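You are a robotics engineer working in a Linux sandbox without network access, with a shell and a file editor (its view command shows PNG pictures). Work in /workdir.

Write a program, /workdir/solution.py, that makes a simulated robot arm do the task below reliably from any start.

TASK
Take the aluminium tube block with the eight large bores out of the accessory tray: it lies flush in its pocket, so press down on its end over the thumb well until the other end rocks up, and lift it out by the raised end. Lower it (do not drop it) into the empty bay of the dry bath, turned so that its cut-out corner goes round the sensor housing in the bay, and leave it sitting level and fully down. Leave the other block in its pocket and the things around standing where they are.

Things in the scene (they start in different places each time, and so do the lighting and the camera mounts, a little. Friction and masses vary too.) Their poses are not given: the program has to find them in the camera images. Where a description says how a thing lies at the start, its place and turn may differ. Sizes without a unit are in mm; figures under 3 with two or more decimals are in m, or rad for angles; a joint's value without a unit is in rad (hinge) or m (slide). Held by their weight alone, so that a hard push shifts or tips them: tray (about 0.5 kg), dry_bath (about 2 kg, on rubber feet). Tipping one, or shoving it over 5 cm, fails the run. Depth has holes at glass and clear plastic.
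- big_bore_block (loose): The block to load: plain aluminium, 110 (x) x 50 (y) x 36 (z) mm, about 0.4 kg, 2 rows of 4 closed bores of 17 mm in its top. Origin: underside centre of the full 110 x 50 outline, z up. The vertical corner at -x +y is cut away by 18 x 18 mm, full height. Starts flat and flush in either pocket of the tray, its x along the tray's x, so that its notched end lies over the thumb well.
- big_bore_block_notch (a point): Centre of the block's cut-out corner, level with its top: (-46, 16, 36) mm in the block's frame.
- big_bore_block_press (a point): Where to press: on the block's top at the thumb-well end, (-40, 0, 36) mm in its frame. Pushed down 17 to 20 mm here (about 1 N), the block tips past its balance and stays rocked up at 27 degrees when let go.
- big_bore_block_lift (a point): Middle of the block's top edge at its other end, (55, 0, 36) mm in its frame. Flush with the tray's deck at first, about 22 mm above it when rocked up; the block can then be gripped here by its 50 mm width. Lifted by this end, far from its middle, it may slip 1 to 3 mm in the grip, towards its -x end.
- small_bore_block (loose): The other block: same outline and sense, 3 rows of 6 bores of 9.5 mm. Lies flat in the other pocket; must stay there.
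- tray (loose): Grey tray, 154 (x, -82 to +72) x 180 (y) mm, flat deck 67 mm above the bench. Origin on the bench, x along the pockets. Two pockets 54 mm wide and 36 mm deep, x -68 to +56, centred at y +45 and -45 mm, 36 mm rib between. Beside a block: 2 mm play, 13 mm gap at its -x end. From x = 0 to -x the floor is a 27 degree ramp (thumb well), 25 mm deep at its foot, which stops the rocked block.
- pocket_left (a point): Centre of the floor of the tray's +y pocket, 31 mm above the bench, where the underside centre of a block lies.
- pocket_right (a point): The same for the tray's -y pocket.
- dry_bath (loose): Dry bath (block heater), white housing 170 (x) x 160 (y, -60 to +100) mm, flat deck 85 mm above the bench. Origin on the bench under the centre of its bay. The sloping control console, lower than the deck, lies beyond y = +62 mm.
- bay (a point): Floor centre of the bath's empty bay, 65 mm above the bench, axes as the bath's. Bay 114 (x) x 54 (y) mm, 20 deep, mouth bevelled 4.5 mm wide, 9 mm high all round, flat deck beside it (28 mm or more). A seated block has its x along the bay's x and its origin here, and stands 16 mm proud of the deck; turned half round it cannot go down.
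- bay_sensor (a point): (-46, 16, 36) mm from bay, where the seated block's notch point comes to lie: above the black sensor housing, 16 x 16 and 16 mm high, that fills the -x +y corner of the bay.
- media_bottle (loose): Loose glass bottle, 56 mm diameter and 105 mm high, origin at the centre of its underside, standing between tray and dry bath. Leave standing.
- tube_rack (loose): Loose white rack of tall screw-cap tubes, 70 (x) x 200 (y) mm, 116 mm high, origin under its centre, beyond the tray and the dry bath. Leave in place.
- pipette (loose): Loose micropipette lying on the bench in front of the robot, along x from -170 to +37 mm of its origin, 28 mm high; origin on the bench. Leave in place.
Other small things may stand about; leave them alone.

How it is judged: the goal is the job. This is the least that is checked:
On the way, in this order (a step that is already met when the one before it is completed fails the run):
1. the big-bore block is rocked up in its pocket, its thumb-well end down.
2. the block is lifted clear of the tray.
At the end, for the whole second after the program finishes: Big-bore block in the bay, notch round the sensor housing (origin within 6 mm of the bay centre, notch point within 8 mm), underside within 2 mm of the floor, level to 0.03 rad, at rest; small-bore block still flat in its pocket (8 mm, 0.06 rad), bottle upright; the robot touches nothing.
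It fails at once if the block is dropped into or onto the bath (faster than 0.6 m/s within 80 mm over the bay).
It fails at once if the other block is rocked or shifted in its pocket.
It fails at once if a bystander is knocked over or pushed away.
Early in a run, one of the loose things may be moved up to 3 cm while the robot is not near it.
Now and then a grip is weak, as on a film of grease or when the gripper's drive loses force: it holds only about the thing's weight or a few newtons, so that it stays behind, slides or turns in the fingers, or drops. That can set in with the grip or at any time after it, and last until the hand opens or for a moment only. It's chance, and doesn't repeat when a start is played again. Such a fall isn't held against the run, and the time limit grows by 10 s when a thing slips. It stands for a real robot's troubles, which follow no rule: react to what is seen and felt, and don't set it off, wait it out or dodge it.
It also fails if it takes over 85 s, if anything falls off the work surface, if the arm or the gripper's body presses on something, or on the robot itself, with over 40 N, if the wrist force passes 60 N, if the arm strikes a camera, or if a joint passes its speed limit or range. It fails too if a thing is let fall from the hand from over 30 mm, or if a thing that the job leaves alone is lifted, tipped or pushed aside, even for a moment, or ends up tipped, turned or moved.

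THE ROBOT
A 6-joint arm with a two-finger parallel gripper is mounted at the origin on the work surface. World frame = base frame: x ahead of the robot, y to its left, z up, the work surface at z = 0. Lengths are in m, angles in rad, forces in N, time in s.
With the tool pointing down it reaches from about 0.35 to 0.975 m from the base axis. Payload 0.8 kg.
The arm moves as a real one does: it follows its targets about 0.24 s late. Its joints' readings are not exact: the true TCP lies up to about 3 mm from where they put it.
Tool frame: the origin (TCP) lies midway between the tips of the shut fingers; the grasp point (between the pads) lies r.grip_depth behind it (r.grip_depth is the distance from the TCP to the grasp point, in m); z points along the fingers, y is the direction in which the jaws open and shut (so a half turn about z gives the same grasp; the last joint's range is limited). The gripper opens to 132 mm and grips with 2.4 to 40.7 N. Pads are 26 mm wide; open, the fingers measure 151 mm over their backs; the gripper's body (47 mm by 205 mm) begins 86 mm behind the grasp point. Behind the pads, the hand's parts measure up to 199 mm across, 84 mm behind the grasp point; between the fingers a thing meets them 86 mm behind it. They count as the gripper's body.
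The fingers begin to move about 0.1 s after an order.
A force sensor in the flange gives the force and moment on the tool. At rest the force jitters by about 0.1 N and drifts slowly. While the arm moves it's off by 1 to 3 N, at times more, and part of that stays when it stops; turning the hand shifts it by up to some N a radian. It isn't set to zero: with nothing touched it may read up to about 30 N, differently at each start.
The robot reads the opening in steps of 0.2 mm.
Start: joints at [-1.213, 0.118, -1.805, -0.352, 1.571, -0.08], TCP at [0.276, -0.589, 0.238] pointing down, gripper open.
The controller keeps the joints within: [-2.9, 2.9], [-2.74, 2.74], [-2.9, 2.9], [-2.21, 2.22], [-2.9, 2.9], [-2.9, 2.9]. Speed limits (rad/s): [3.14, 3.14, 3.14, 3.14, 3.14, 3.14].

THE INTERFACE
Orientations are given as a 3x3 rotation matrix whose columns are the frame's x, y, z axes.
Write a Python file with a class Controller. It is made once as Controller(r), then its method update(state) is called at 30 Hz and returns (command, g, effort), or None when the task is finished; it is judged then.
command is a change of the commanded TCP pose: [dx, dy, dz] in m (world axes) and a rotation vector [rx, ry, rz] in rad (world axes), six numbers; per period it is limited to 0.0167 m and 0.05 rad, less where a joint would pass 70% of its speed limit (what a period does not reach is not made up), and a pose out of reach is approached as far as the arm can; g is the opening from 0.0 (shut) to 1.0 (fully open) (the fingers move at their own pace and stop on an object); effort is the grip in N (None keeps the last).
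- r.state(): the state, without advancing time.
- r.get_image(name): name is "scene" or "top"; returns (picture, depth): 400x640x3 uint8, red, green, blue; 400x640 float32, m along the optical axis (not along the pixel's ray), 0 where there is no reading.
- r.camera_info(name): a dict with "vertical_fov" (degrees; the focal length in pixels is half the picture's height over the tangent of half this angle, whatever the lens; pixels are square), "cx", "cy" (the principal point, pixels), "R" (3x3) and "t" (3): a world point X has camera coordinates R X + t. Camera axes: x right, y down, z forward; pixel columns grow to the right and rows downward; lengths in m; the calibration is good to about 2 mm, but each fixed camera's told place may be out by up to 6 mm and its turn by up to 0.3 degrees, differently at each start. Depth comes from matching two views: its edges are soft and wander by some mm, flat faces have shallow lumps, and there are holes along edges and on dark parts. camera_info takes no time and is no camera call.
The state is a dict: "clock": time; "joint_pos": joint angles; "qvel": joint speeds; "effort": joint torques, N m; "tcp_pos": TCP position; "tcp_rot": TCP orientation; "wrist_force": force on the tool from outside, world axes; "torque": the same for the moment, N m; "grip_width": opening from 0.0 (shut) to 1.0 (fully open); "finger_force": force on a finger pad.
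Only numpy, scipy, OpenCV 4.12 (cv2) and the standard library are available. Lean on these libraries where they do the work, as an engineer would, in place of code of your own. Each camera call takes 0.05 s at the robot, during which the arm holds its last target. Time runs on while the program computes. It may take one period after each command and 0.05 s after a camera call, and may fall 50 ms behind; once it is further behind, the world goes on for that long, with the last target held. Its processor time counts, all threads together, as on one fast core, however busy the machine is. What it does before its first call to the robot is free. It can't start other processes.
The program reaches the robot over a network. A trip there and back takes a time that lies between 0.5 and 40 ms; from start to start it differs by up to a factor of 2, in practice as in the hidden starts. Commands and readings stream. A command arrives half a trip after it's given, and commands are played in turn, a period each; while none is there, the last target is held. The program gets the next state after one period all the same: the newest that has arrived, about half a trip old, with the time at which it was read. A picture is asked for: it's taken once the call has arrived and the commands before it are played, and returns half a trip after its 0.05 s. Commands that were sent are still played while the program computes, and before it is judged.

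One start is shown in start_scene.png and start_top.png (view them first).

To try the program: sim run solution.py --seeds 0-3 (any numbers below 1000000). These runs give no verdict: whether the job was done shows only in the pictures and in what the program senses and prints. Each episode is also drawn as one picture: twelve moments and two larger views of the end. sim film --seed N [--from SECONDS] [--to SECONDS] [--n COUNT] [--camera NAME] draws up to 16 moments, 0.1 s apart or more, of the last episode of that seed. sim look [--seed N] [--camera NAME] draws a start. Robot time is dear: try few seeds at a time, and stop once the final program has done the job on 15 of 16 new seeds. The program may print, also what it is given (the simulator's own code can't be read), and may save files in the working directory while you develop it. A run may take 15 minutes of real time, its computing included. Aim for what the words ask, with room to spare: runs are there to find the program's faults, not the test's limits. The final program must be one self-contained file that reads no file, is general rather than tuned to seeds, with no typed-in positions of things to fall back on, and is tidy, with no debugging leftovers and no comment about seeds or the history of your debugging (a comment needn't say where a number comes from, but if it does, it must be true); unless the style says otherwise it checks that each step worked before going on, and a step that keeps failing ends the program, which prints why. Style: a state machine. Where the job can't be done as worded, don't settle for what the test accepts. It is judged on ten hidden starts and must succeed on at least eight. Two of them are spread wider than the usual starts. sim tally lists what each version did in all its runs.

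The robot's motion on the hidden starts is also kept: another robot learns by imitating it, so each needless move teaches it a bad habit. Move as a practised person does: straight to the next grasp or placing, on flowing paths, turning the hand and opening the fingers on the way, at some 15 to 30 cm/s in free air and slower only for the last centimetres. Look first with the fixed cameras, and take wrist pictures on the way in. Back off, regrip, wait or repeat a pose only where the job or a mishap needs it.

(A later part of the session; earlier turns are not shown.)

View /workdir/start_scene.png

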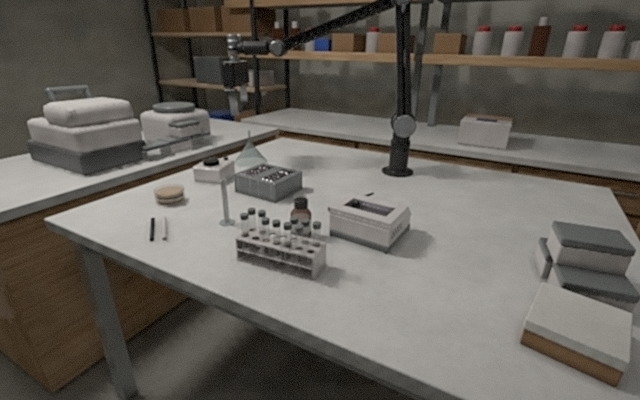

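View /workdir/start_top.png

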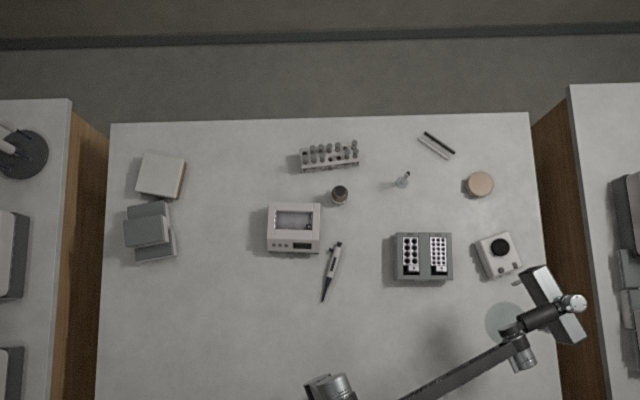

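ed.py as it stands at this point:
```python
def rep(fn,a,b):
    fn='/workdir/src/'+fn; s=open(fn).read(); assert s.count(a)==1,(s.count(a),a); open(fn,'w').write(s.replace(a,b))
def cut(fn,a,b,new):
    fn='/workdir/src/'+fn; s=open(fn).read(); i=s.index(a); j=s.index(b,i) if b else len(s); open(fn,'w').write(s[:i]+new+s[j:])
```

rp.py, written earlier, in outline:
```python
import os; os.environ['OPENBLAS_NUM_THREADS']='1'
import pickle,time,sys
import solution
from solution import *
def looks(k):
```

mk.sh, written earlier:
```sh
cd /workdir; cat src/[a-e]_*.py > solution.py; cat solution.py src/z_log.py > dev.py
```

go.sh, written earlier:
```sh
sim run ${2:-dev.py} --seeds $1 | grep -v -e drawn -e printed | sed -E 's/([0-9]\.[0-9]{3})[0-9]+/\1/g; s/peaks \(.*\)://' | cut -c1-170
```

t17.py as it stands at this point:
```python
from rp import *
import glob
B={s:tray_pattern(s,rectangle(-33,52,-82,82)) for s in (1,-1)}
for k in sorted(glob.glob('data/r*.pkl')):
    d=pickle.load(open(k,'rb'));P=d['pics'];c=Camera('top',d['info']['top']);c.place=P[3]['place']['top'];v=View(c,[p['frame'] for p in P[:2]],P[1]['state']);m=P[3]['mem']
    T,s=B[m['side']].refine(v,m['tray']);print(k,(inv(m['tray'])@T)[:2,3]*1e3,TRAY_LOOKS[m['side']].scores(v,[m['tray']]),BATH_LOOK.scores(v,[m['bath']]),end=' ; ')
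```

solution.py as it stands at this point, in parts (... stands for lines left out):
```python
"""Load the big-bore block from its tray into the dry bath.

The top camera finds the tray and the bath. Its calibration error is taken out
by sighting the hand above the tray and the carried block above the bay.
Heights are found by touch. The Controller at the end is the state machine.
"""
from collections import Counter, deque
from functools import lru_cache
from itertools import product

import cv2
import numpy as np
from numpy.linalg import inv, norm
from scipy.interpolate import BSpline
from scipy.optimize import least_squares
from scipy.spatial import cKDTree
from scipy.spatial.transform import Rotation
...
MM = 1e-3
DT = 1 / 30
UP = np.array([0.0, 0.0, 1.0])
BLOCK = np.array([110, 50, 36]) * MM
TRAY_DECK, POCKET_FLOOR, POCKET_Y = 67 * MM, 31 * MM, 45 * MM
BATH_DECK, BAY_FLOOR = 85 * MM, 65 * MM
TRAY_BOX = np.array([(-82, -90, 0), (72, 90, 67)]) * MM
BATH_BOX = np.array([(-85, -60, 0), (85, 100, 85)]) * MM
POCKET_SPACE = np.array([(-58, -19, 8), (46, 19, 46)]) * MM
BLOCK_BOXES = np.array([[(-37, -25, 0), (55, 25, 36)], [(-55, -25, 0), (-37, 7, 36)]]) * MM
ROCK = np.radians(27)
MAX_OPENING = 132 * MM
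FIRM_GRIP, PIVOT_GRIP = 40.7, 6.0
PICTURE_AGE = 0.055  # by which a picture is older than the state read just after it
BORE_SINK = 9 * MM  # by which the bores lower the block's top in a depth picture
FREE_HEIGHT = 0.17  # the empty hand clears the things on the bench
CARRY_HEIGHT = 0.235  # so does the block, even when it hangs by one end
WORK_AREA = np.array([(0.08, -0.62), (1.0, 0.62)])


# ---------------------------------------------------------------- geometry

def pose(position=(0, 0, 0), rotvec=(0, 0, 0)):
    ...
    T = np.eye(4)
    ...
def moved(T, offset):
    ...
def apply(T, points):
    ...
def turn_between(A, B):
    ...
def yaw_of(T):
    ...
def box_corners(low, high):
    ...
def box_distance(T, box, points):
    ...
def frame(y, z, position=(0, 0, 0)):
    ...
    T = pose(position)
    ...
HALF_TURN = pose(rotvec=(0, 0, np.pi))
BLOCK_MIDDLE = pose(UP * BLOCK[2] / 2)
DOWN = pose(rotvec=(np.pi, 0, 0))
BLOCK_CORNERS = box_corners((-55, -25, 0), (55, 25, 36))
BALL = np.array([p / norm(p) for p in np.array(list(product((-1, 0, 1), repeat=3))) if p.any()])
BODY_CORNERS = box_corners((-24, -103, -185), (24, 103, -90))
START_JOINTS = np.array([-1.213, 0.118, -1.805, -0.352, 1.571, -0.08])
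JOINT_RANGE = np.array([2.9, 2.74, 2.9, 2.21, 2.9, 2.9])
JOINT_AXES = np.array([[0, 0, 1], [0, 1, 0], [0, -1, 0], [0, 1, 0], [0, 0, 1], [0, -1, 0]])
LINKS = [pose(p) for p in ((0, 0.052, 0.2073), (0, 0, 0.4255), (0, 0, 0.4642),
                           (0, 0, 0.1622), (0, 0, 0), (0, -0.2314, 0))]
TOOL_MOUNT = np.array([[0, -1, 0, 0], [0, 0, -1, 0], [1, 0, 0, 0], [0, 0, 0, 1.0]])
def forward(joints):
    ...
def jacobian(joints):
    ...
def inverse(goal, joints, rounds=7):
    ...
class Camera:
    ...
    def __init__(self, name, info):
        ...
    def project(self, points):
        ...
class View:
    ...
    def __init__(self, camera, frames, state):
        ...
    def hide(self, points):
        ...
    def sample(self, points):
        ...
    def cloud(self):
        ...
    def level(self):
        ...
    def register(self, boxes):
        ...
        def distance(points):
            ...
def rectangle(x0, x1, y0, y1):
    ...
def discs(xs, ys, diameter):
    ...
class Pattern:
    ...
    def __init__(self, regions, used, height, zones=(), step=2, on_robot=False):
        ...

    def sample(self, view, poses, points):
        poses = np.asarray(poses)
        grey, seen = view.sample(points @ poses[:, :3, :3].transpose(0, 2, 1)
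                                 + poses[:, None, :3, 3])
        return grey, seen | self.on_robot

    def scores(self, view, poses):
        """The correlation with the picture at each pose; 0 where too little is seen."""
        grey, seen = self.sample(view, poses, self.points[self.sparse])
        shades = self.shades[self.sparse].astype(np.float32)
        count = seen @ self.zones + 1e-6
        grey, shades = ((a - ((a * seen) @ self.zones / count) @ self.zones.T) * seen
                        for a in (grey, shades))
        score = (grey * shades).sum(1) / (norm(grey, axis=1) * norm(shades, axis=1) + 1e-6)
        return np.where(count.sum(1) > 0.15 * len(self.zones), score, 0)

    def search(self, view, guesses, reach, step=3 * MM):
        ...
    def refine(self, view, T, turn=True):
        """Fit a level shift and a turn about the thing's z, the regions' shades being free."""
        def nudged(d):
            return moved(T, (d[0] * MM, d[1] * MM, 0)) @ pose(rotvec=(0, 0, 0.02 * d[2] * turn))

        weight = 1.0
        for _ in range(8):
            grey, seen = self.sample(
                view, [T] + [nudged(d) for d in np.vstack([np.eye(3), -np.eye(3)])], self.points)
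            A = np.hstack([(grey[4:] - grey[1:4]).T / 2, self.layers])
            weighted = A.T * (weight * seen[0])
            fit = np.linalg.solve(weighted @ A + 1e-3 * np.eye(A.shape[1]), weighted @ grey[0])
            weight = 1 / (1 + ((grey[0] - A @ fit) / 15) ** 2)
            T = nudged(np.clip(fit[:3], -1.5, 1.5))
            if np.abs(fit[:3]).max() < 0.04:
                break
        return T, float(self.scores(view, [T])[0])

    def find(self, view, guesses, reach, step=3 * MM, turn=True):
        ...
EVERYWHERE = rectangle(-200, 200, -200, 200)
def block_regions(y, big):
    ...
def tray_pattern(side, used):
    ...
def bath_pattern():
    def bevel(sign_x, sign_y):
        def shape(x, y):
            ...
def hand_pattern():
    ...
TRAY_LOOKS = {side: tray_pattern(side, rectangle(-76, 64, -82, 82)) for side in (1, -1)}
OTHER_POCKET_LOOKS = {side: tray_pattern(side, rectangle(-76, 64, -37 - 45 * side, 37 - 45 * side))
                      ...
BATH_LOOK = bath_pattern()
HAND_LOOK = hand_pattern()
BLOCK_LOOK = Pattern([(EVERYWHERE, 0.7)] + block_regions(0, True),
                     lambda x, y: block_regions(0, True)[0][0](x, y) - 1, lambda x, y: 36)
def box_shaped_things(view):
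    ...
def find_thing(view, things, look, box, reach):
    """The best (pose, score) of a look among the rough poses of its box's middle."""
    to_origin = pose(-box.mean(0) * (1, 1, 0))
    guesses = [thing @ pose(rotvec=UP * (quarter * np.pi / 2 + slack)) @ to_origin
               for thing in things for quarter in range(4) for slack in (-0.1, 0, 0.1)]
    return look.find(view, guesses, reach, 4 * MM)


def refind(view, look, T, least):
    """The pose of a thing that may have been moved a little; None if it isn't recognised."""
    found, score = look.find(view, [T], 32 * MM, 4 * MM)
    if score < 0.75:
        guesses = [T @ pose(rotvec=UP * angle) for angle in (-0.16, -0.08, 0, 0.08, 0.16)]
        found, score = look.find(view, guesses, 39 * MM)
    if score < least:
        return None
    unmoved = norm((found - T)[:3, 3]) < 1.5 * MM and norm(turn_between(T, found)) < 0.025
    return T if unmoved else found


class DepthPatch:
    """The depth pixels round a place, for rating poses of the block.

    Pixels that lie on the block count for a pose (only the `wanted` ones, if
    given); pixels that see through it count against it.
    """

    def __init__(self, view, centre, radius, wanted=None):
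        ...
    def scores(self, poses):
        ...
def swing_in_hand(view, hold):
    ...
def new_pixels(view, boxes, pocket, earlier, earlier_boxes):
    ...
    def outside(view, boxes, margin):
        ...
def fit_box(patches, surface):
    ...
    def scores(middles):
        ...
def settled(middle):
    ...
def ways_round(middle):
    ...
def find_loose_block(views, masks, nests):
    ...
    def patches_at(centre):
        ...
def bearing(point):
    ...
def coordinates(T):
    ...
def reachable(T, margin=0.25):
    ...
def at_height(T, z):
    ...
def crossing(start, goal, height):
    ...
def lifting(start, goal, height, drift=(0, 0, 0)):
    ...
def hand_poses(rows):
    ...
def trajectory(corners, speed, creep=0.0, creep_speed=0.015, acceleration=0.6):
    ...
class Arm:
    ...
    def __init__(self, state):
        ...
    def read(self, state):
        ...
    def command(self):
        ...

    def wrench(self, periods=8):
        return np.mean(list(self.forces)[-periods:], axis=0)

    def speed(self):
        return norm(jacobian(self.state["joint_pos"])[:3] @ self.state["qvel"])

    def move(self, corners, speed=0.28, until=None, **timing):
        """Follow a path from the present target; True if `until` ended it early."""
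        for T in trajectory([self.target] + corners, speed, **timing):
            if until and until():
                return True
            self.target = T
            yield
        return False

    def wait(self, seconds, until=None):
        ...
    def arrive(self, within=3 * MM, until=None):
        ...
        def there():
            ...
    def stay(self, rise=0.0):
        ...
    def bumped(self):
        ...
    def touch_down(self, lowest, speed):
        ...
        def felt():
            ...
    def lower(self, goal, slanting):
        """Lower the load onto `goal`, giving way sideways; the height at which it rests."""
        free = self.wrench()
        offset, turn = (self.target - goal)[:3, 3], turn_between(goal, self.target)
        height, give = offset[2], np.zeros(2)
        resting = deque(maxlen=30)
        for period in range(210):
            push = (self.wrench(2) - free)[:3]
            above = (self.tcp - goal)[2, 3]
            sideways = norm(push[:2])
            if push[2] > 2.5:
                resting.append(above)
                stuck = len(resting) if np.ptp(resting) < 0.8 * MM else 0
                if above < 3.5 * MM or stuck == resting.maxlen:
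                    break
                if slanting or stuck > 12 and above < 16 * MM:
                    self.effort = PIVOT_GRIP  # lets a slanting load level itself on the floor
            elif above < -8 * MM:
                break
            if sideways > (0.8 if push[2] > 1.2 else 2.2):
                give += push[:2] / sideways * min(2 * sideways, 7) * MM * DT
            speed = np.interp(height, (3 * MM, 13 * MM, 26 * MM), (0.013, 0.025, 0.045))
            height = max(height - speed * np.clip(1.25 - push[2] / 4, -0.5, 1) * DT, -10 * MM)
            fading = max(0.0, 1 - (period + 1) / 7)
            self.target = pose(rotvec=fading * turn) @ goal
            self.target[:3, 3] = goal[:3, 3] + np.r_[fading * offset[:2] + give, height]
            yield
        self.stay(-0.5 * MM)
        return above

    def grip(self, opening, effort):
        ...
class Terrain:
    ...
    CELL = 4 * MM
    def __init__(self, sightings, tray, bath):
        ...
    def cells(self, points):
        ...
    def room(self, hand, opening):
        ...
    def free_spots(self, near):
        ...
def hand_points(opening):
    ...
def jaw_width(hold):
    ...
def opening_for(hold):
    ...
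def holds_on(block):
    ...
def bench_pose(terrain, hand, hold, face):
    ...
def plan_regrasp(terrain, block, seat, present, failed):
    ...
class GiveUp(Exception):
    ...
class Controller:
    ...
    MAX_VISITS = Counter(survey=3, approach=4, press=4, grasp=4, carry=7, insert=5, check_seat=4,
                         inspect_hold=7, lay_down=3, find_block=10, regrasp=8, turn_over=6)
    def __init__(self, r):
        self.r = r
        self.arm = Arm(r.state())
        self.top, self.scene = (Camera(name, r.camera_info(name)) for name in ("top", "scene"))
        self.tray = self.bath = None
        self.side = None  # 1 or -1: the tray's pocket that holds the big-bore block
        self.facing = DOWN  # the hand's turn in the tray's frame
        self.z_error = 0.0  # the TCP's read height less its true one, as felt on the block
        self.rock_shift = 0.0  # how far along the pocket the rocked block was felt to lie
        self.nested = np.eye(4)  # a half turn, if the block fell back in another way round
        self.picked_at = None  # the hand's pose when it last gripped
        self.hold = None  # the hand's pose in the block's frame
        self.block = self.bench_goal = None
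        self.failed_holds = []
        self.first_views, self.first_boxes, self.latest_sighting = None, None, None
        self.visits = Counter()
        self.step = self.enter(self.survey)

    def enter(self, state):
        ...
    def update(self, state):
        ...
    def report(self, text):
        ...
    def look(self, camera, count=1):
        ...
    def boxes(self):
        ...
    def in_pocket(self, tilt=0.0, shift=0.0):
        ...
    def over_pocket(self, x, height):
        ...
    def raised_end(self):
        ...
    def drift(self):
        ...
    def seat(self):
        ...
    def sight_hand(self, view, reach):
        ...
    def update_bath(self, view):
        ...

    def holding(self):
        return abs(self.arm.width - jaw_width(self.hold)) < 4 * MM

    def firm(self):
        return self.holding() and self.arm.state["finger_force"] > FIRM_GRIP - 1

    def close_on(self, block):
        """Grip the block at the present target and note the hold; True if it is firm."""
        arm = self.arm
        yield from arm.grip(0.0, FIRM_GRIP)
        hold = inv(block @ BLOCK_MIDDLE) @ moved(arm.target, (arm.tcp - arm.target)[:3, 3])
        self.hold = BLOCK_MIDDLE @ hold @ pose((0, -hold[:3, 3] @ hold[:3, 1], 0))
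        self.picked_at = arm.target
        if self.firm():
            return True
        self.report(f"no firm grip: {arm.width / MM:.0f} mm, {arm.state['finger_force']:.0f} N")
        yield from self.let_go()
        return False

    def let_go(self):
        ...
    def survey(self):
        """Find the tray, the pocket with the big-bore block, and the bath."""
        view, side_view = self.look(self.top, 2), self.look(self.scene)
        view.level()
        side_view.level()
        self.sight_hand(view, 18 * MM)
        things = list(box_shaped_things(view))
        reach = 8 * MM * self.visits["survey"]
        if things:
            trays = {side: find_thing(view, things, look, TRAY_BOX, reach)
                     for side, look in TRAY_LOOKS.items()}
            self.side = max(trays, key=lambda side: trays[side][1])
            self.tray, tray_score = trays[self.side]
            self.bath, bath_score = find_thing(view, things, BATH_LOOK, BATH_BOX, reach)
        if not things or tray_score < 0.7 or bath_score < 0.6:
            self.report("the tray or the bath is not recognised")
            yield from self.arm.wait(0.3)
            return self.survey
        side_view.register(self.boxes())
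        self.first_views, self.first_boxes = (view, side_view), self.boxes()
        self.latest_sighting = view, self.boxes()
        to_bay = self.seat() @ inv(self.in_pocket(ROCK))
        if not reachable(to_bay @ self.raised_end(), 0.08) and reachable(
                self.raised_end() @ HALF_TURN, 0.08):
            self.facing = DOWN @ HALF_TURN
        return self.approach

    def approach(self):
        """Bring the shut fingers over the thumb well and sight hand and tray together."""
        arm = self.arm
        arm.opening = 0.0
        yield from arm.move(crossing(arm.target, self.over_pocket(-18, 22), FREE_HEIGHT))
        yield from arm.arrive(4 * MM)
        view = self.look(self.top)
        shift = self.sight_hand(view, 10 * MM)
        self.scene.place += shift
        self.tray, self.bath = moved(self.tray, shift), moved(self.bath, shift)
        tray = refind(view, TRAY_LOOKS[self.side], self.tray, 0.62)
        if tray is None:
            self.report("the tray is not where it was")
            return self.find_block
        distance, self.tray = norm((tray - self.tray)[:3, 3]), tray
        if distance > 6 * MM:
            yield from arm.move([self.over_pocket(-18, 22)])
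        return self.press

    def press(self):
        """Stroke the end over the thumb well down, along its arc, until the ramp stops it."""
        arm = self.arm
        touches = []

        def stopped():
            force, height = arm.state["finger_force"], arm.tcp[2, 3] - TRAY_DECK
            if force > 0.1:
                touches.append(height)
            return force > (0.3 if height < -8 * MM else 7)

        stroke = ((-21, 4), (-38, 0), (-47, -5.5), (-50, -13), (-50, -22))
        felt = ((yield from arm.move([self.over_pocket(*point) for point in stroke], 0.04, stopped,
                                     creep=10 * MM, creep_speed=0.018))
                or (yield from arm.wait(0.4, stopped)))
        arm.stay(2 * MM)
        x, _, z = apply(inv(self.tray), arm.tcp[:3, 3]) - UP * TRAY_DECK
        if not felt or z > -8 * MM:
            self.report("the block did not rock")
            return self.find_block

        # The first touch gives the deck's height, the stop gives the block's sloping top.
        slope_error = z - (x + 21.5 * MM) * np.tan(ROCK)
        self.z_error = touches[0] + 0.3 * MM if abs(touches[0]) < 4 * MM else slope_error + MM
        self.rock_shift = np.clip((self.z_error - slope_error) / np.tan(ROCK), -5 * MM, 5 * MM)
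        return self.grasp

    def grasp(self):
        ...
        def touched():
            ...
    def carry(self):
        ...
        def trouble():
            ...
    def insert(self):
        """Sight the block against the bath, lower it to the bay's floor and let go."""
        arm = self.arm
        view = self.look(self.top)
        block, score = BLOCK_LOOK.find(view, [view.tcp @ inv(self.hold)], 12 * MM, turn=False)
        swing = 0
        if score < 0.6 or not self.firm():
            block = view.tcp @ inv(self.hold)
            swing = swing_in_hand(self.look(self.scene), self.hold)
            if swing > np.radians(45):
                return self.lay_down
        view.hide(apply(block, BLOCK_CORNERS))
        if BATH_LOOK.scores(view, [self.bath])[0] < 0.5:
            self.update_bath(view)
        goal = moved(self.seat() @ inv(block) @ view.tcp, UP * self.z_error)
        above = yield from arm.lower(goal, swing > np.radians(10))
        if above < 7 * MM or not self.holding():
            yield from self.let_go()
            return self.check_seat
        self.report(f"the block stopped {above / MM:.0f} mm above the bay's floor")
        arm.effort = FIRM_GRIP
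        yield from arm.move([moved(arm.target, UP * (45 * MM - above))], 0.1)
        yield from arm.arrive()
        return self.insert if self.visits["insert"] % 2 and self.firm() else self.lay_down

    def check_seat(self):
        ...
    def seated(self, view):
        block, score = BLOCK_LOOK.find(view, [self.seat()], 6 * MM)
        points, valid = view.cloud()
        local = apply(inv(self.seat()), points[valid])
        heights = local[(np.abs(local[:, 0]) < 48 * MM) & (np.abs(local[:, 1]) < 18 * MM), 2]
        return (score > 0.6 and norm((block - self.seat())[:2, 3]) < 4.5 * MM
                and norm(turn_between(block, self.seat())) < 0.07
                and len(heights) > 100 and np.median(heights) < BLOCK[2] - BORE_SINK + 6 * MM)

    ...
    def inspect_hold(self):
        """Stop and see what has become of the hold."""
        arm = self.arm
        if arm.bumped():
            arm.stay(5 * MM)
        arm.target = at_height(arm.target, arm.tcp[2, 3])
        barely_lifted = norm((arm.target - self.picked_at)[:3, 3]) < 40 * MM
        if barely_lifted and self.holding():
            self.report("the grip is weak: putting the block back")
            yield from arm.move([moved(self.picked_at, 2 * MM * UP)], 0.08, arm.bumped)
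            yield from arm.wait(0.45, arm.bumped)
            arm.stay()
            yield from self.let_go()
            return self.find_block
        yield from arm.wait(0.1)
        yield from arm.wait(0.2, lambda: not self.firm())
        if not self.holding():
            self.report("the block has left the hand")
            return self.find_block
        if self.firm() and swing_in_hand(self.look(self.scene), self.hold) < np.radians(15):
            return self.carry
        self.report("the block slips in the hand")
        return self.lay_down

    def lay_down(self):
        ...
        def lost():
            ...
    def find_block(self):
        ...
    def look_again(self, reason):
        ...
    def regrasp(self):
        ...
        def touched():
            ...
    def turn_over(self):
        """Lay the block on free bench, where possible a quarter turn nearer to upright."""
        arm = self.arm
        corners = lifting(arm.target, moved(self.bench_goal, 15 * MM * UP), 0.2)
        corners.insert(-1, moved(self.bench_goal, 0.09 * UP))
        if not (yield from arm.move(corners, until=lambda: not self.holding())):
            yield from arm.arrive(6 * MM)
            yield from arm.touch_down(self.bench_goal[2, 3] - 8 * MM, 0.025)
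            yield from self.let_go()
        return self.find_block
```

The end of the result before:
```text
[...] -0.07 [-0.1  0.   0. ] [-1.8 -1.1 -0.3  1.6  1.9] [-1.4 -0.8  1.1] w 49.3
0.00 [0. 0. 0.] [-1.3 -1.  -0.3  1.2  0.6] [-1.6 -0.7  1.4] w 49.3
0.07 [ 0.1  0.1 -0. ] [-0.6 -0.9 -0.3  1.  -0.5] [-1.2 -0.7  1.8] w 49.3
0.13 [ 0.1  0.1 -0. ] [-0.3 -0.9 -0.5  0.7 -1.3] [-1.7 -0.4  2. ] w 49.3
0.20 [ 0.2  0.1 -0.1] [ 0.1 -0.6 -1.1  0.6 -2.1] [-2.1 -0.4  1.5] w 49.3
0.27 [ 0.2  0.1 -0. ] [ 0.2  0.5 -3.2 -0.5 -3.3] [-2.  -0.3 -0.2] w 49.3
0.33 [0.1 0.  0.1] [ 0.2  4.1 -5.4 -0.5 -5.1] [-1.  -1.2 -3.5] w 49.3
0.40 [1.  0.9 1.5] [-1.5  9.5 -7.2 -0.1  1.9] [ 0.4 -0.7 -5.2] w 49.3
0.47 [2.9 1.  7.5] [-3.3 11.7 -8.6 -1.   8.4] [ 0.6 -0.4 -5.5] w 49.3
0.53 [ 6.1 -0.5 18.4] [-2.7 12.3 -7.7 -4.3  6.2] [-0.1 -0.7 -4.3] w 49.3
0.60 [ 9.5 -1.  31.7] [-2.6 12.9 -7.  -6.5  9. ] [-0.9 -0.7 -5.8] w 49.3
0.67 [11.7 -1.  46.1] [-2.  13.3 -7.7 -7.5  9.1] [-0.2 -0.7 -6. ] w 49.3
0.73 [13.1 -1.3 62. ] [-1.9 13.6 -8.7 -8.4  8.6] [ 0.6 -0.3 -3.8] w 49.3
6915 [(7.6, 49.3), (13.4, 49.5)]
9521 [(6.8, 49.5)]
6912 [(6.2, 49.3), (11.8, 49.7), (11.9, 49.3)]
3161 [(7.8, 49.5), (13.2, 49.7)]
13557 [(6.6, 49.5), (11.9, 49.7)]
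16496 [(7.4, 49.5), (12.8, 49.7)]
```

```bash
cd /workdir; python3 - <<'E'
from ed import *
f='c_motion.py'
cut(f,"        resting = deque","            if sideways >",'''        resting, eased = deque(maxlen=24), 0
        for period in range(210):
            push = (self.wrench(2) - free)[:3]
            above = (self.tcp - goal)[2, 3]
            sideways = norm(push[:2])
            if eased or push[2] > 2 and (slanting or above < 11 * MM):
                self.effort = PIVOT_GRIP  # lets the load level itself on the floor
                eased += 1
            if push[2] > 2.5:
                resting.append(above)
                borne = eased > 5 and push[2] > 4 and above < 5 * MM
                stuck = len(resting) == resting.maxlen and np.ptp(resting) < 0.8 * MM
                if above < 2 * MM or borne or stuck:
                    break
            elif above < -8 * MM:
                break
''')
rep(f,"self.stay(-0.5 * MM)","self.stay(0.5 * MM)")
f='b_vision.py'
rep(f,"    def scores(self, view, poses):",'''    def as_seen(self, view, T):
        """This pattern with the shades that the thing has in a picture."""
        seen = copy(self)
        seen.shades = self.sample(view, [T], self.points)[0][0]
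        seen.layers = np.column_stack([seen.shades, np.ones(len(self.points))])
        return seen

    def scores(self, view, poses):''')
rep('a_head.py',"from functools","from copy import copy\nfrom functools")
f='e_task.py'
rep(f,"        self.tray = self.bath = None\n","        self.tray = self.bath = self.tray_look = None\n")
rep(f,"        side_view.register(","        self.tray_look = TRAY_LOOKS[self.side].as_seen(view, self.tray)\n        side_view.register(")
rep(f,"refind(view, TRAY_LOOKS[self.side], self.tray, 0.62)","refind(view, self.tray_look, self.tray, 0.62)")
rep(f,'8 * MM * self.visits["survey"]','(12 * self.visits["survey"] - 4) * MM')
rep(f,"(0.3 if height < -8 * MM else 7)","(0.7 if height < -5.5 * MM else 7)")
rep(f,"(-47, -5.5), (-50, -13), (-50, -22)","(-45, -5), (-46, -12), (-46, -19)")
rep(f,"z > -8 * MM","z > -5.5 * MM")
rep(f,'self.arm.state["finger_force"] > FIRM_GRIP - 1','self.arm.state["finger_force"] > self.least_force')
rep(f,"        self.picked_at = arm.target\n",'        self.picked_at = arm.target\n        self.least_force = np.clip(arm.state["finger_force"], FIRM_GRIP - 1, FIRM_GRIP) - 1\n')
rep(f,"        self.hold = None  #","        self.least_force = 0.0  # a pad force below this tells of a failing grip\n        self.hold = None  #")
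rep(f,"    def close_on(",'''    def barely_lifted(self):
        return norm((self.arm.tcp - self.picked_at)[:3, 3]) < 40 * MM

    def close_on(''')
rep(f,"""        barely_lifted = norm((arm.target - self.picked_at)[:3, 3]) < 40 * MM
        if barely_lifted and""","        if self.barely_lifted() and")
cut(f,"        if not (yield from arm.move(corners, until=lambda: not self.holding()))",None,'''
        def failing():
            return not self.holding() or (not self.firm() and self.barely_lifted())

        if (yield from arm.move(corners, until=failing)):
            return self.inspect_hold
        yield from arm.arrive(6 * MM)
        yield from arm.touch_down(self.bench_goal[2, 3] - 8 * MM, 0.025)
        yield from self.let_go()
        return self.find_block
''')
rep(f,"""        if above < 7 * MM or not self.holding():
            yield from self.let_go()
""","""        if above < 6 * MM or not self.holding():
            arm.opening = opening_for(self.hold)
            yield from arm.wait(0.6, lambda: arm.width > jaw_width(self.hold) + MM)
""")
rep(f,'''        return self.insert if self.visits["insert"] % 2 and self.firm() else self.lay_down''','''        missed_the_mouth = above > 12 * MM and self.firm()
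        return self.insert if missed_the_mouth and self.visits["insert"] % 2 else self.lay_down''')
rep(f,"score > 0.6 and norm((block - self.seat())[:2, 3]) < 4.5 * MM","score > 0.55 and np.abs((inv(self.seat()) @ block)[:2, 3]).max() < 5 * MM")
E
sh mk.sh; cat > t18.py <<'E'
from rp import *
import glob
rg=np.random.default_rng(1)
for k in sorted(glob.glob('data/r*.pkl')):
    d=pickle.load(open(k,'rb'));P=d['pics'];c=Camera('top',d['info']['top']);c.place=P[3]['place']['top'];v=View(c,[p['frame'] for p in P[:2]],P[1]['state']);m=P[3]['mem']
    L=TRAY_LOOKS[m['side']].as_seen(v,m['tray']);v2=View(c,[P[3]['frame']],P[3]['state']);e=[]
    for j in range(4):
        a=rg.uniform(0,6.3);T=refind(v2,L,m['tray']@pose((.03*np.cos(a),.03*np.sin(a),0),UP*rg.uniform(-.15,.15)*(j>1)),.62);e.append(99 if T is None else norm((T-m['tray'])[:2,3])*1e3)
    print(k[6:-4],L.scores(v2,[m['tray']]),np.round(e,1),end=' ; ')
print();n=Counter()
for i in range(600):
    s=rg.choice([-1,1]);T=pose((rg.uniform(.38,.72),s*rg.uniform(.08,.4),0),UP*rg.uniform(-.9,.9));B=pose((rg.uniform(.4,.72),-s*rg.uniform(.08,.4),.065),UP*(1.57+rg.uniform(-.9,.9)))
    H=T@pose((.013,.045,.07))@DOWN;tb=B@inv(T@pose((0,.045,.031),(0,-ROCK,0)));F=H@HALF_TURN
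    n[(bool(reachable(tb@H,.08)),bool(reachable(F,.08)),bool(reachable(tb@F,.08)))]+=1
print(n)
E
python3 t18.py; sed -n '/^# -* the state machine/,$p' solution.py
```

```text
10093 [0.98] [0.1 0.1 0.1 0.1] ; 11270 [0.94] [0.4 0.3 0.3 0.3] ; 12532 [0.81] [0.2 0.2 0.2 0.8] ; 13557 [0.97] [0.3 0.3 4.3 0.3] ; 16496 [0.99] [0.1 0.1 0.1 0.1] ; 1743 [0.98] [0.2 0.2 0.2 0.2] ; 21613 [0.92] [0.2 0.3 0.3 0.3] ; 22036 [0.88] [0.2 0.2 0.2 0.2] ; 23842 [0.94] [0.1 0.1 3.3 0.1] ; 25979 [0.73] [2.5 2.5 2.9 2.9] ; 2662 [0.86] [0.2 0.2 0.2 0.2] ; 28422 [0.87] [0.1 0.1 0.1 0.1] ; 3161 [0.98] [0.  0.1 0.  0. ] ; 35046 [0.93] [0.2 0.2 0.2 0.3] ; 39050 [0.98] [0.2 0.2 0.2 0.2] ; 44140 [0.98] [0. 0. 0. 0.] ; 6417 [0.85] [0.2 0.2 0.2 0.2] ; 6912 [0.91] [0.1 0.1 0.1 0.1] ; 6915 [0.99] [0.1 0.1 0.1 0.1] ; 8919 [0.87] [0.7 0.7 0.6 1.9] ; 9521 [0.99] [0.1 0.1 0.1 0.1] ; 9650 [0.95] [0.2 0.2 0.2 0.2] ; 
Counter({(True, True, True): 342, (True, False, True): 205, (True, True, False): 14, (False, False, True): 12, (False, True, True): 10, (False, False, False): 8, (False, True, False): 5, (True, False, False): 4})
# ------------------------------------------------------- the state machine

class GiveUp(Exception):
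    """The job can't go on; the text says why."""


class Controller:
    """Each state is a generator that yields once a period and returns the next state.

    survey > approach > press > grasp > carry > insert > check_seat

    A mishap leads to inspect_hold (the block may still be in the hand) or to
    find_block, and from there through lay_down, regrasp or turn_over back to carry.
    """

    MAX_VISITS = Counter(survey=3, approach=4, press=4, grasp=4, carry=7, insert=5, check_seat=4,
                         inspect_hold=7, lay_down=3, find_block=10, regrasp=8, turn_over=6)

    def __init__(self, r):
        self.r = r
        self.arm = Arm(r.state())
        self.top, self.scene = (Camera(name, r.camera_info(name)) for name in ("top", "scene"))
        self.tray = self.bath = self.tray_look = None
        self.side = None  # 1 or -1: the tray's pocket that holds the big-bore block
        self.facing = DOWN  # the hand's turn in the tray's frame
        self.z_error = 0.0  # the TCP's read height less its true one, as felt on the block
        self.rock_shift = 0.0  # how far along the pocket the rocked block was felt to lie
        self.nested = np.eye(4)  # a half turn, if the block fell back in another way round
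        self.picked_at = None  # the hand's pose when it last gripped
        self.least_force = 0.0  # a pad force below this tells of a failing grip
        self.hold = None  # the hand's pose in the block's frame
        self.block = self.bench_goal = None
        self.failed_holds = []
        self.first_views, self.first_boxes, self.latest_sighting = None, None, None
        self.visits = Counter()
        self.step = self.enter(self.survey)

    def enter(self, state):
        name = state.__name__
        self.visits[name] += 1
        if self.visits[name] > self.MAX_VISITS[name]:
            raise GiveUp(f"the step '{name}' was tried {self.MAX_VISITS[name]} times")
        return state()

    def update(self, state):
        self.arm.read(state)
        try:
            while self.step:
                try:
                    next(self.step)
                    return self.arm.command()
                except StopIteration as end:
                    self.step = end.value and self.enter(end.value)
        except GiveUp as reason:
            self.report(f"giving up: {reason}")
        return None

    # ---- helpers

    def report(self, text):
        print(f"{self.arm.state['clock']:.1f} s: {text}")

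    def look(self, camera, count=1):
        frames = [self.r.get_image(camera.name) for _ in range(count)]
        return View(camera, frames, self.r.state())

    def boxes(self):
        return [(self.tray, TRAY_BOX), (self.bath, BATH_BOX)]

    def in_pocket(self, tilt=0.0, shift=0.0):
        """The block's pose in its pocket."""
        return self.tray @ pose((shift, self.side * POCKET_Y, POCKET_FLOOR), (0, -tilt, 0))

    def over_pocket(self, x, height):
        """The hand's pose, x mm along the block's pocket and `height` mm above the deck."""
        return self.tray @ pose((x * MM, self.side * POCKET_Y, TRAY_DECK + height * MM)) @ self.facing

    def raised_end(self):
        """The grasp that just clears the tray's deck now and the bath's deck later."""
        return self.over_pocket(13 + self.rock_shift / MM, 1.3 + self.z_error / MM)

    def drift(self):
        """The sideways part of a lift that draws the low end away from the pocket's end wall."""
        in_pocket = norm((self.arm.target - self.raised_end())[:3, 3]) < 0.02
        return 10 * MM * self.tray[:3, 0] * in_pocket

    def seat(self):
        return self.bath @ pose(UP * BAY_FLOOR)

    def sight_hand(self, view, reach):
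        """Shift the top camera so that it sees the hand where the arm has it; the shift."""
        seen, score = HAND_LOOK.find(view, [view.tcp], reach, 2 * MM, turn=False)
        shift = (view.tcp - seen)[:3, 3] * (score > 0.4)
        self.top.place += shift
        return shift

    def update_bath(self, view):
        """Follow the bath if it has been moved."""
        found = refind(view, BATH_LOOK, self.bath, 0.65)
        self.bath = self.bath if found is None else found

    def holding(self):
        return abs(self.arm.width - jaw_width(self.hold)) < 4 * MM

    def firm(self):
        return self.holding() and self.arm.state["finger_force"] > self.least_force

    def barely_lifted(self):
        return norm((self.arm.tcp - self.picked_at)[:3, 3]) < 40 * MM

    def close_on(self, block):
        """Grip the block at the present target and note the hold; True if it is firm."""
        arm = self.arm
        yield from arm.grip(0.0, FIRM_GRIP)
        hold = inv(block @ BLOCK_MIDDLE) @ moved(arm.target, (arm.tcp - arm.target)[:3, 3])
        self.hold = BLOCK_MIDDLE @ hold @ pose((0, -hold[:3, 3] @ hold[:3, 1], 0))
        self.picked_at = arm.target
        self.least_force = np.clip(arm.state["finger_force"], FIRM_GRIP - 1, FIRM_GRIP) - 1
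        if self.firm():
            return True
        self.report(f"no firm grip: {arm.width / MM:.0f} mm, {arm.state['finger_force']:.0f} N")
        yield from self.let_go()
        return False

    def let_go(self):
        yield from self.arm.grip(opening_for(self.hold), FIRM_GRIP)

    # ---- the job

    def survey(self):
        """Find the tray, the pocket with the big-bore block, and the bath."""
        view, side_view = self.look(self.top, 2), self.look(self.scene)
        view.level()
        side_view.level()
        self.sight_hand(view, 18 * MM)
        things = list(box_shaped_things(view))
        reach = (12 * self.visits["survey"] - 4) * MM
        if things:
            trays = {side: find_thing(view, things, look, TRAY_BOX, reach)
                     for side, look in TRAY_LOOKS.items()}
            self.side = max(trays, key=lambda side: trays[side][1])
            self.tray, tray_score = trays[self.side]
            self.bath, bath_score = find_thing(view, things, BATH_LOOK, BATH_BOX, reach)
        if not things or tray_score < 0.7 or bath_score < 0.6:
            self.report("the tray or the bath is not recognised")
            yield from self.arm.wait(0.3)
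            return self.survey
        self.tray_look = TRAY_LOOKS[self.side].as_seen(view, self.tray)
        side_view.register(self.boxes())
        self.first_views, self.first_boxes = (view, side_view), self.boxes()
        self.latest_sighting = view, self.boxes()
        to_bay = self.seat() @ inv(self.in_pocket(ROCK))
        if not reachable(to_bay @ self.raised_end(), 0.08) and reachable(
                self.raised_end() @ HALF_TURN, 0.08):
            self.facing = DOWN @ HALF_TURN
        return self.approach

    def approach(self):
        """Bring the shut fingers over the thumb well and sight hand and tray together."""
        arm = self.arm
        arm.opening = 0.0
        yield from arm.move(crossing(arm.target, self.over_pocket(-18, 22), FREE_HEIGHT))
        yield from arm.arrive(4 * MM)
        view = self.look(self.top)
        shift = self.sight_hand(view, 10 * MM)
        self.scene.place += shift
        self.tray, self.bath = moved(self.tray, shift), moved(self.bath, shift)
        tray = refind(view, self.tray_look, self.tray, 0.62)
        if tray is None:
            self.report("the tray is not where it was")
            return self.find_block
        distance, self.tray = norm((tray - self.tray)[:3, 3]), tray
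        if distance > 6 * MM:
            yield from arm.move([self.over_pocket(-18, 22)])
        return self.press

    def press(self):
        """Stroke the end over the thumb well down, along its arc, until the ramp stops it."""
        arm = self.arm
        touches = []

        def stopped():
            force, height = arm.state["finger_force"], arm.tcp[2, 3] - TRAY_DECK
            if force > 0.1:
                touches.append(height)
            return force > (0.7 if height < -5.5 * MM else 7)

        stroke = ((-21, 4), (-38, 0), (-45, -5), (-46, -12), (-46, -19))
        felt = ((yield from arm.move([self.over_pocket(*point) for point in stroke], 0.04, stopped,
                                     creep=10 * MM, creep_speed=0.018))
                or (yield from arm.wait(0.4, stopped)))
        arm.stay(2 * MM)
        x, _, z = apply(inv(self.tray), arm.tcp[:3, 3]) - UP * TRAY_DECK
        if not felt or z > -5.5 * MM:
            self.report("the block did not rock")
            return self.find_block

        # The first touch gives the deck's height, the stop gives the block's sloping top.
        slope_error = z - (x + 21.5 * MM) * np.tan(ROCK)
        self.z_error = touches[0] + 0.3 * MM if abs(touches[0]) < 4 * MM else slope_error + MM
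        self.rock_shift = np.clip((self.z_error - slope_error) / np.tan(ROCK), -5 * MM, 5 * MM)
        return self.grasp

    def grasp(self):
        """Grip the raised end across the block's width."""
        arm = self.arm

        def touched():
            if arm.tcp[2, 3] > TRAY_DECK - 6 * MM:
                arm.opening = 76 * MM
            return arm.width > 0.02 and arm.state["finger_force"] > 1.5

        if arm.tcp[2, 3] < TRAY_DECK:
            corners, speed = [self.over_pocket(-44, 20), self.over_pocket(8, 26), self.raised_end()], 0.15
        else:
            corners, speed = crossing(arm.target, self.raised_end(), FREE_HEIGHT), 0.28
            corners.insert(-1, moved(self.raised_end(), 0.04 * UP))
        if (yield from arm.move(corners, speed, touched, creep=3 * MM)):
            arm.stay(MM)
        view = self.look(self.top)
        self.update_bath(view)
        self.latest_sighting = view, self.boxes()
        block = moved(self.in_pocket(ROCK, self.rock_shift) @ self.nested, UP * self.z_error)
        return self.carry if (yield from self.close_on(block)) else self.find_block

    def carry(self):
        """Lift the block and take it over the bay, checking the hold on the way up and down."""
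        arm = self.arm
        goal = moved(self.seat() @ self.hold, UP * 40 * MM)
        if goal[2, 2] > 0 or not reachable(goal, 0.05):
            self.report("this hold can't take the block into the bay")
            return self.lay_down
        due = [lambda: arm.tcp[2, 3] > 0.17, lambda: norm((arm.tcp - goal)[:2, 3]) < 0.03]

        def trouble():
            if due and due[0]():
                due.pop(0)
                if swing_in_hand(self.look(self.scene), self.hold) > np.radians(27):
                    return True
            return not self.firm() or (not due and arm.bumped())

        corners = lifting(arm.target, goal, CARRY_HEIGHT, self.drift())
        corners.insert(-1, at_height(goal, 0.18))
        if (yield from arm.move(corners, until=trouble)):
            return self.inspect_hold
        yield from arm.arrive(4 * MM, lambda: not self.holding() or arm.bumped())
        return self.insert if self.holding() and not arm.bumped() else self.inspect_hold

    def insert(self):
        """Sight the block against the bath, lower it to the bay's floor and let go."""
        arm = self.arm
        view = self.look(self.top)
        block, score = BLOCK_LOOK.find(view, [view.tcp @ inv(self.hold)], 12 * MM, turn=False)
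        swing = 0
        if score < 0.6 or not self.firm():
            block = view.tcp @ inv(self.hold)
            swing = swing_in_hand(self.look(self.scene), self.hold)
            if swing > np.radians(45):
                return self.lay_down
        view.hide(apply(block, BLOCK_CORNERS))
        if BATH_LOOK.scores(view, [self.bath])[0] < 0.5:
            self.update_bath(view)
        goal = moved(self.seat() @ inv(block) @ view.tcp, UP * self.z_error)
        above = yield from arm.lower(goal, swing > np.radians(10))
        if above < 6 * MM or not self.holding():
            arm.opening = opening_for(self.hold)
            yield from arm.wait(0.6, lambda: arm.width > jaw_width(self.hold) + MM)
            return self.check_seat
        self.report(f"the block stopped {above / MM:.0f} mm above the bay's floor")
        arm.effort = FIRM_GRIP
        yield from arm.move([moved(arm.target, UP * (45 * MM - above))], 0.1)
        yield from arm.arrive()
        missed_the_mouth = above > 12 * MM and self.firm()
        return self.insert if missed_the_mouth and self.visits["insert"] % 2 else self.lay_down

    def check_seat(self):
        """Draw the hand back and see that the block sits in the bay."""
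        arm = self.arm
        away = 0.065 * UP + 0.035 * self.bath[:3, 0]
        yield from arm.move([moved(arm.target, away)])
        yield from arm.arrive(8 * MM)
        if not self.seated(self.look(self.top, 2)):
            return self.find_block
        self.report("done: the block sits in the bay")
        return None

    def seated(self, view):
        block, score = BLOCK_LOOK.find(view, [self.seat()], 6 * MM)
        points, valid = view.cloud()
        local = apply(inv(self.seat()), points[valid])
        heights = local[(np.abs(local[:, 0]) < 48 * MM) & (np.abs(local[:, 1]) < 18 * MM), 2]
        return (score > 0.55 and np.abs((inv(self.seat()) @ block)[:2, 3]).max() < 5 * MM
                and norm(turn_between(block, self.seat())) < 0.07
                and len(heights) > 100 and np.median(heights) < BLOCK[2] - BORE_SINK + 6 * MM)

    # ---- mishaps

    def inspect_hold(self):
        """Stop and see what has become of the hold."""
        arm = self.arm
        if arm.bumped():
            arm.stay(5 * MM)
        arm.target = at_height(arm.target, arm.tcp[2, 3])
        if self.barely_lifted() and self.holding():
            self.report("the grip is weak: putting the block back")
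            yield from arm.move([moved(self.picked_at, 2 * MM * UP)], 0.08, arm.bumped)
            yield from arm.wait(0.45, arm.bumped)
            arm.stay()
            yield from self.let_go()
            return self.find_block
        yield from arm.wait(0.1)
        yield from arm.wait(0.2, lambda: not self.firm())
        if not self.holding():
            self.report("the block has left the hand")
            return self.find_block
        if self.firm() and swing_in_hand(self.look(self.scene), self.hold) < np.radians(15):
            return self.carry
        self.report("the block slips in the hand")
        return self.lay_down

    def lay_down(self):
        """Stand the block's low end on free bench and let it pivot flat between the fingers."""
        arm = self.arm
        terrain = Terrain([(self.first_views[0], self.first_boxes), self.latest_sighting],
                          self.tray, self.bath)
        block = arm.target @ inv(self.hold)
        ahead = np.cross(block[:3, 1], UP) * np.copysign(1, self.hold[0, 3] - 3 * MM)
        ends = (moved(arm.target, spot + 0.03 * ahead + 0.034 * UP - arm.target[:3, 3])
                for spot in terrain.free_spots(arm.target[:3, 3]))
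        end = next((T for T in ends if terrain.room(T, opening_for(self.hold)) == 2
                    and reachable(T, 0.1) and reachable(moved(T, -0.09 * ahead), 0.1)), None)
        if end is None:
            raise GiveUp("there is no free place to lay the block down")

        def lost():
            return not self.holding()

        above = at_height(moved(end, -0.08 * ahead), 0.125)
        corners = lifting(arm.target, above, CARRY_HEIGHT)
        corners.insert(-1, at_height(above, 0.19))
        if not (yield from arm.move(corners, until=lost)):
            yield from arm.arrive(8 * MM, lost)
        if not lost() and (yield from arm.touch_down(0.018, 0.04)) and not lost():
            drop = arm.tcp[2, 3] - end[2, 3]
            if drop > 5 * MM:
                arm.effort = PIVOT_GRIP
                run = np.interp(drop, (0, 0.03, 0.055), (0, 0.025, 0.085))
                yield from arm.move([moved(arm.target, 0.7 * run * ahead - 0.3 * drop * UP),
                                     moved(arm.target, run * ahead - drop * UP)], 0.06, lost)
                yield from arm.wait(0.3)
            yield from self.let_go()
        return self.find_block

    def find_block(self):
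        """Move out of the cameras' way, find the block and choose how to go on."""
        arm = self.arm
        if arm.state["finger_force"] > 1 and arm.width > 0.02:
            yield from self.let_go()
        here = bearing(arm.tcp[:3, 3])
        aside = here + (0.55 if here < -0.55 else -0.55)
        row = coordinates(arm.target)
        yaw = aside + np.clip(row[3] - aside, -2, 2)
        goal = pose((0.4 * np.cos(aside), 0.4 * np.sin(aside), CARRY_HEIGHT), UP * yaw) @ DOWN
        yield from arm.move([at_height(arm.target, max(z, row[2])) for z in (0.14, 0.2)] + [goal])
        yield from arm.arrive(10 * MM)
        views = self.look(self.top, 3), self.look(self.scene, 2)
        view = views[0]
        tray = refind(view, OTHER_POCKET_LOOKS[self.side], self.tray, 0.7)
        self.tray = self.tray if tray is None else tray
        if self.seated(view):
            self.report("done: the block sits in the bay")
            return None
        self.update_bath(view)
        masks = [new_pixels(now, self.boxes(), self.in_pocket(), first, self.first_boxes)
                 for now, first in zip(views, self.first_views)]
        nests = {"flat": self.in_pocket(), "rocked": self.in_pocket(ROCK)}
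        self.block, nest = find_loose_block(views, masks, nests)
        if self.block is None:
            return self.look_again("the block is not to be seen")
        if nest:
            self.nested = inv(nests[nest]) @ self.block
            return self.approach if nest == "flat" else self.grasp
        self.latest_sighting = view, self.boxes() + [(self.block, BLOCK_CORNERS[[0, -1]])]
        terrain = Terrain([self.latest_sighting], self.tray, self.bath)
        plan = plan_regrasp(terrain, self.block, self.seat(), arm.target, self.failed_holds)
        if plan is None:
            return self.look_again("there is no room to grip the block where it lies")
        self.hold, self.bench_goal = plan
        return self.regrasp

    def look_again(self, reason):
        self.visits[reason] += 1
        if self.visits[reason] == 3:
            raise GiveUp(reason)
        return self.find_block

    def regrasp(self):
        """Grip the loose block with the planned hold."""
        arm = self.arm
        arm.opening = opening_for(self.hold)
        block = moved(self.block, UP * self.z_error)
        goal = block @ self.hold
        corners = crossing(arm.target, goal, max(0.21, goal[2, 3] + 0.1))
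        corners.insert(-1, moved(goal, 0.07 * UP))

        def touched():
            return arm.tcp[2, 3] < goal[2, 3] + 0.07 and (arm.state["finger_force"] > 2 or arm.bumped())

        stopped = yield from arm.move(corners, until=touched, creep=45 * MM, creep_speed=0.05)
        yield from arm.arrive(2 * MM, touched)
        if stopped or touched():
            arm.stay(MM)
            if arm.tcp[2, 3] > goal[2, 3] + 6 * MM:
                self.report("a finger met something on the way down")
                self.failed_holds.append(self.hold)
                return self.find_block
        if not (yield from self.close_on(block)):
            self.failed_holds.append(self.hold)
            return self.find_block
        return self.carry if self.bench_goal is None else self.turn_over

    def turn_over(self):
        """Lay the block on free bench, where possible a quarter turn nearer to upright."""
        arm = self.arm
        corners = lifting(arm.target, moved(self.bench_goal, 15 * MM * UP), 0.2)
        corners.insert(-1, moved(self.bench_goal, 0.09 * UP))

        def failing():
            return not self.holding() or (not self.firm() and self.barely_lifted())

        if (yield from arm.move(corners, until=failing)):
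            return self.inspect_hold
        yield from arm.arrive(6 * MM)
        yield from arm.touch_down(self.bench_goal[2, 3] - 8 * MM, 0.025)
        yield from self.let_go()
        return self.find_block
```

```bash
cd /workdir; python3 - <<'E'
from ed import *
f='b_vision.py'
rep(f,"for _ in range(8):","for _ in range(12):")
cut(f,"def refind","class DepthPatch",'''def refind(view, look, T, tolerance=1.5 * MM):
    """The pose of a thing that may have been moved a little; None if it isn't recognised."""
    found, score = look.find(view, [T], 32 * MM, 4 * MM)
    if score < 0.72:
        guesses = [T @ pose(rotvec=UP * angle) for angle in (-0.16, -0.08, 0, 0.08, 0.16)]
        found, score = look.find(view, guesses, 39 * MM)
    if score < 0.65:
        return None
    change = max(norm((found - T)[:3, 3]), 0.06 * norm(turn_between(T, found)))
    return T if change < tolerance else found


''')
f='e_task.py'
rep(f,"OTHER_POCKET_LOOKS[self.side], self.tray, 0.7)","OTHER_POCKET_LOOKS[self.side], self.tray)")
rep(f,"BATH_LOOK, self.bath, 0.65)","BATH_LOOK, self.bath)")
cut(f,"        tray = refind(view, self.tray_look","        return self.press",'''        tray = refind(view, self.tray_look, self.tray, tolerance=4 * MM)
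        if tray is None and not self.visits["find_block"]:
            self.report("the tray is not where it was")
            return self.find_block
        if tray is not None and tray is not self.tray:
            self.tray = tray
            yield from arm.move([self.over_pocket(-18, 22)])
''')
rep(f,"""        if BATH_LOOK.scores(view, [self.bath])[0] < 0.5:
            self.update_bath(view)
""","""        bath, match = BATH_LOOK.find(view, [self.bath], 32 * MM, 4 * MM, turn=False)
        if match > max(0.65, BATH_LOOK.scores(view, [self.bath])[0] + 0.15):
            self.bath = bath
""")
rep(f,"""        block = arm.target @ inv(self.hold)
        ahead = np.cross(block[:3, 1], UP) * np.copysign(1, self.hold[0, 3] - 3 * MM)
""","""        middle = arm.target @ inv(self.hold) @ BLOCK_MIDDLE
        ahead = np.cross(arm.target[:3, 1], UP)
        ahead *= np.copysign(1, ahead @ (arm.target - middle)[:3, 3])
""")
rep(f,"""Counter(survey=3, approach=4, press=4, grasp=4, carry=7, insert=5, check_seat=4,
                         inspect""","""dict(survey=3, approach=4, press=4, grasp=5, carry=7, insert=5, check_seat=4,
                      inspect""")
rep(f,"        return self.tray @ pose((x * MM, self.side * POCKET_Y, TRAY_DECK + height * MM)) @ self.facing","        place = x * MM, self.side * POCKET_Y, TRAY_DECK + height * MM\n        return self.tray @ pose(place) @ self.facing")
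cut(f,"        if arm.tcp[2, 3] < TRAY_DECK:\n","        if (yield from arm.move(corners, speed",'''        goal = self.raised_end()
        if arm.tcp[2, 3] < TRAY_DECK:
            corners, speed = [self.over_pocket(-42, 20), self.over_pocket(8, 26), goal], 0.15
        else:
            corners, speed = crossing(arm.target, goal, FREE_HEIGHT), FREE_SPEED
            corners.insert(-1, moved(goal, 0.04 * UP))
''')
rep(f,'''            return arm.tcp[2, 3] < goal[2, 3] + 0.07 and (arm.state["finger_force"] > 2 or arm.bumped())''','''            near = arm.tcp[2, 3] < goal[2, 3] + 0.07
            return near and (arm.state["finger_force"] > 2 or arm.bumped())''')
rep('c_motion.py',"speed=0.28","speed=FREE_SPEED")
rep('a_head.py',"FREE_HEIGHT =","FREE_SPEED = 0.28\nFREE_HEIGHT =")
E
sh mk.sh; awk 'length>100{print FILENAME": "FNR}' solution.py; cat > t19.py <<'E'
from rp import *
import glob
for k in sorted(glob.glob('data/r*.pkl')):
    d=pickle.load(open(k,'rb'));P=d['pics'];C={n:Camera(n,d['info'][n]) for n in ('top','scene')}
    for n in C: C[n].place=P[3]['place'][n].copy()
    V=lambda *I:View(C[P[I[0]]['name']],[P[i]['frame'] for i in I],P[I[-1]]['state'])
    m=P[3]['mem'];b=[(m['tray'],TRAY_BOX),(m['bath'],BATH_BOX)];vs=[V(0,1),V(2)];vs[1].register(b);pk=lambda t:m['tray']@pose((0,m['side']*.045,.031),(0,-t,0))
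    B,n=find_loose_block(vs,[new_pixels(v,b,pk(0),v,b) for v in vs],{'flat':pk(0),'rocked':pk(ROCK)});print(k[6:-4],n,B is not None and np.allclose(B,pk(0)),end=' ')
    for i,p in enumerate(P):
        if p['name']=='top' and p['state']['finger_force']>39 and i>4:
            C['top'].place=p['place']['top'];v=V(i);m=p['mem'];v.hide(apply(v.tcp@inv(m['hold']),BLOCK_CORNERS));T,s=BATH_LOOK.find(v,[m['bath']],.032,.004,False);print('%.1f %.2f'%(norm((T-m['bath'])[:3,3])*1e3,s-BATH_LOOK.scores(v,[m['bath']])[0]),end='');break
    print(end=' ; ')
E
python3 t19.py; echo; cat dev.py - > force.py <<'E'
_B3 = Controller
class Controller(_B3):
    def survey(s):
        n = yield from super().survey()
        s._flip = reachable(s.raised_end() @ HALF_TURN, .08); print('flip', s._flip)
        if s._flip: s.facing = DOWN @ HALF_TURN
        return n
    def carry(s):
        if not s._flip and s.visits['carry'] == 1: return s.lay_down
        return (yield from super().carry())
E
sh go.sh 11,6,20 force.py
```

```text
solution.py: 164
solution.py: 828
10093 flat True 0.6 0.00 ; 11270 flat True 1.6 0.02 ; 12532 flat True 1.8 0.00 ; 13557 flat True 2.8 0.03 ; 16496 flat True 2.3 0.01 ; 1743 None False  ; 21613 flat True  ; 22036 flat True  ; 23842 flat True 0.1 0.00 ; 25979 flat True 0.0 -0.00 ; 2662 flat True 1.8 0.00 ; 28422 flat True 0.6 0.00 ; 3161 flat True 1.9 -0.02 ; 35046 flat True 0.5 0.00 ; 39050 flat True 0.7 0.01 ; 44140 flat True  ; 6417 flat True 1.3 -0.00 ; 6912 flat True 1.0 0.00 ; 6915 flat True 0.8 -0.01 ; 8919 flat True 1.0 0.01 ; 9521 flat True 0.5 0.00 ; 9650 flat True 0.4 0.00 ; 
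seed 11: ran (17.97 s, 0.57 s of it while the program computed)
   {'wrist_N': 5.71, 'joint_speed': 0.4}
    flip True
    16.4 s: done: the block sits in the bay
    log 12532 survey@0.0 approach@0.0 press@4.8 grasp@6.6 carry@8.1 insert@13.6 check_seat@15.5
    hand 0.5,5.5 0.79 | hand 6.1,-0.6 0.73 | tray 0.1,0.1 0.81 | dz 2.1 dx 2.0 | bath 19.5,18.5 0.95 | swing 0 | swing 0 | blk -0.4,-1.6 0.96 | bath -1.6,-0.1 0.95 | rest 1.7 | tray 0.4,0.7 0.90 | top 24.7 n313 | blk -0.1,-1.3 0.91
seed 6: ran (28.17 s, 0.81 s of it while the program computed)
   {'wrist_N': 7.08, 'joint_speed': 0.32}
    flip False
      block [0.287 0.366 0.   ] up [-0.  0.  1.] hold [ 8.     0.    28.902] jaw [ 0. -1.  0.] back [ 0.454 -0.     0.891] None
    26.7 s: done: the block sits in the bay
    log 21613 survey@0.0 approach@0.0 press@4.2 grasp@5.9 carry@7.4 lay_down@7.4 find_block@13.8 regrasp@16.0 carry@20.1 insert@23.7 check_seat@25.7
    hand 2.3,0.4 0.82 | hand -2.3,-4.0 0.80 | tray -0.1,0.3 0.92 | dz 1.9 dx 2.5 | bath 2.6,-23.7 0.86 | tray -0.4,-0.6 0.89 | tray -0.4,-0.6 0.89 | top 2.3 n317 | swing 0 | blk 1.3,-0.4 0.93 | bath -0.3,0.3 0.92 | rest -0.0 | tray -0.4,-0.6 0.89 | top 24.3 n330 | blk 0.3,-0.4 0.91
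seed 20: ran (14.51 s, 0.38 s of it while the program computed)
   {'wrist_N': 7.15, 'joint_speed': 0.47}
    flip True
    13.0 s: done: the block sits in the bay
    log 25979 survey@0.0 approach@0.0 press@3.1 grasp@5.0 carry@6.5 insert@10.2 check_seat@12.0
    hand 5.2,1.4 0.74 | hand 1.6,1.9 0.45 | tray -2.3,1.1 0.76 | dz 2.0 dx 4.0 | bath -18.9,13.8 0.89 | swing 6 | swing 0 | blk 0.3,4.7 0.91 | bath -0.2,-0.0 0.91 | rest 4.9 | tray 0.1,-0.5 0.89 | top 21.3 n326 | blk -0.9,-0.6 0.93
3 run
```

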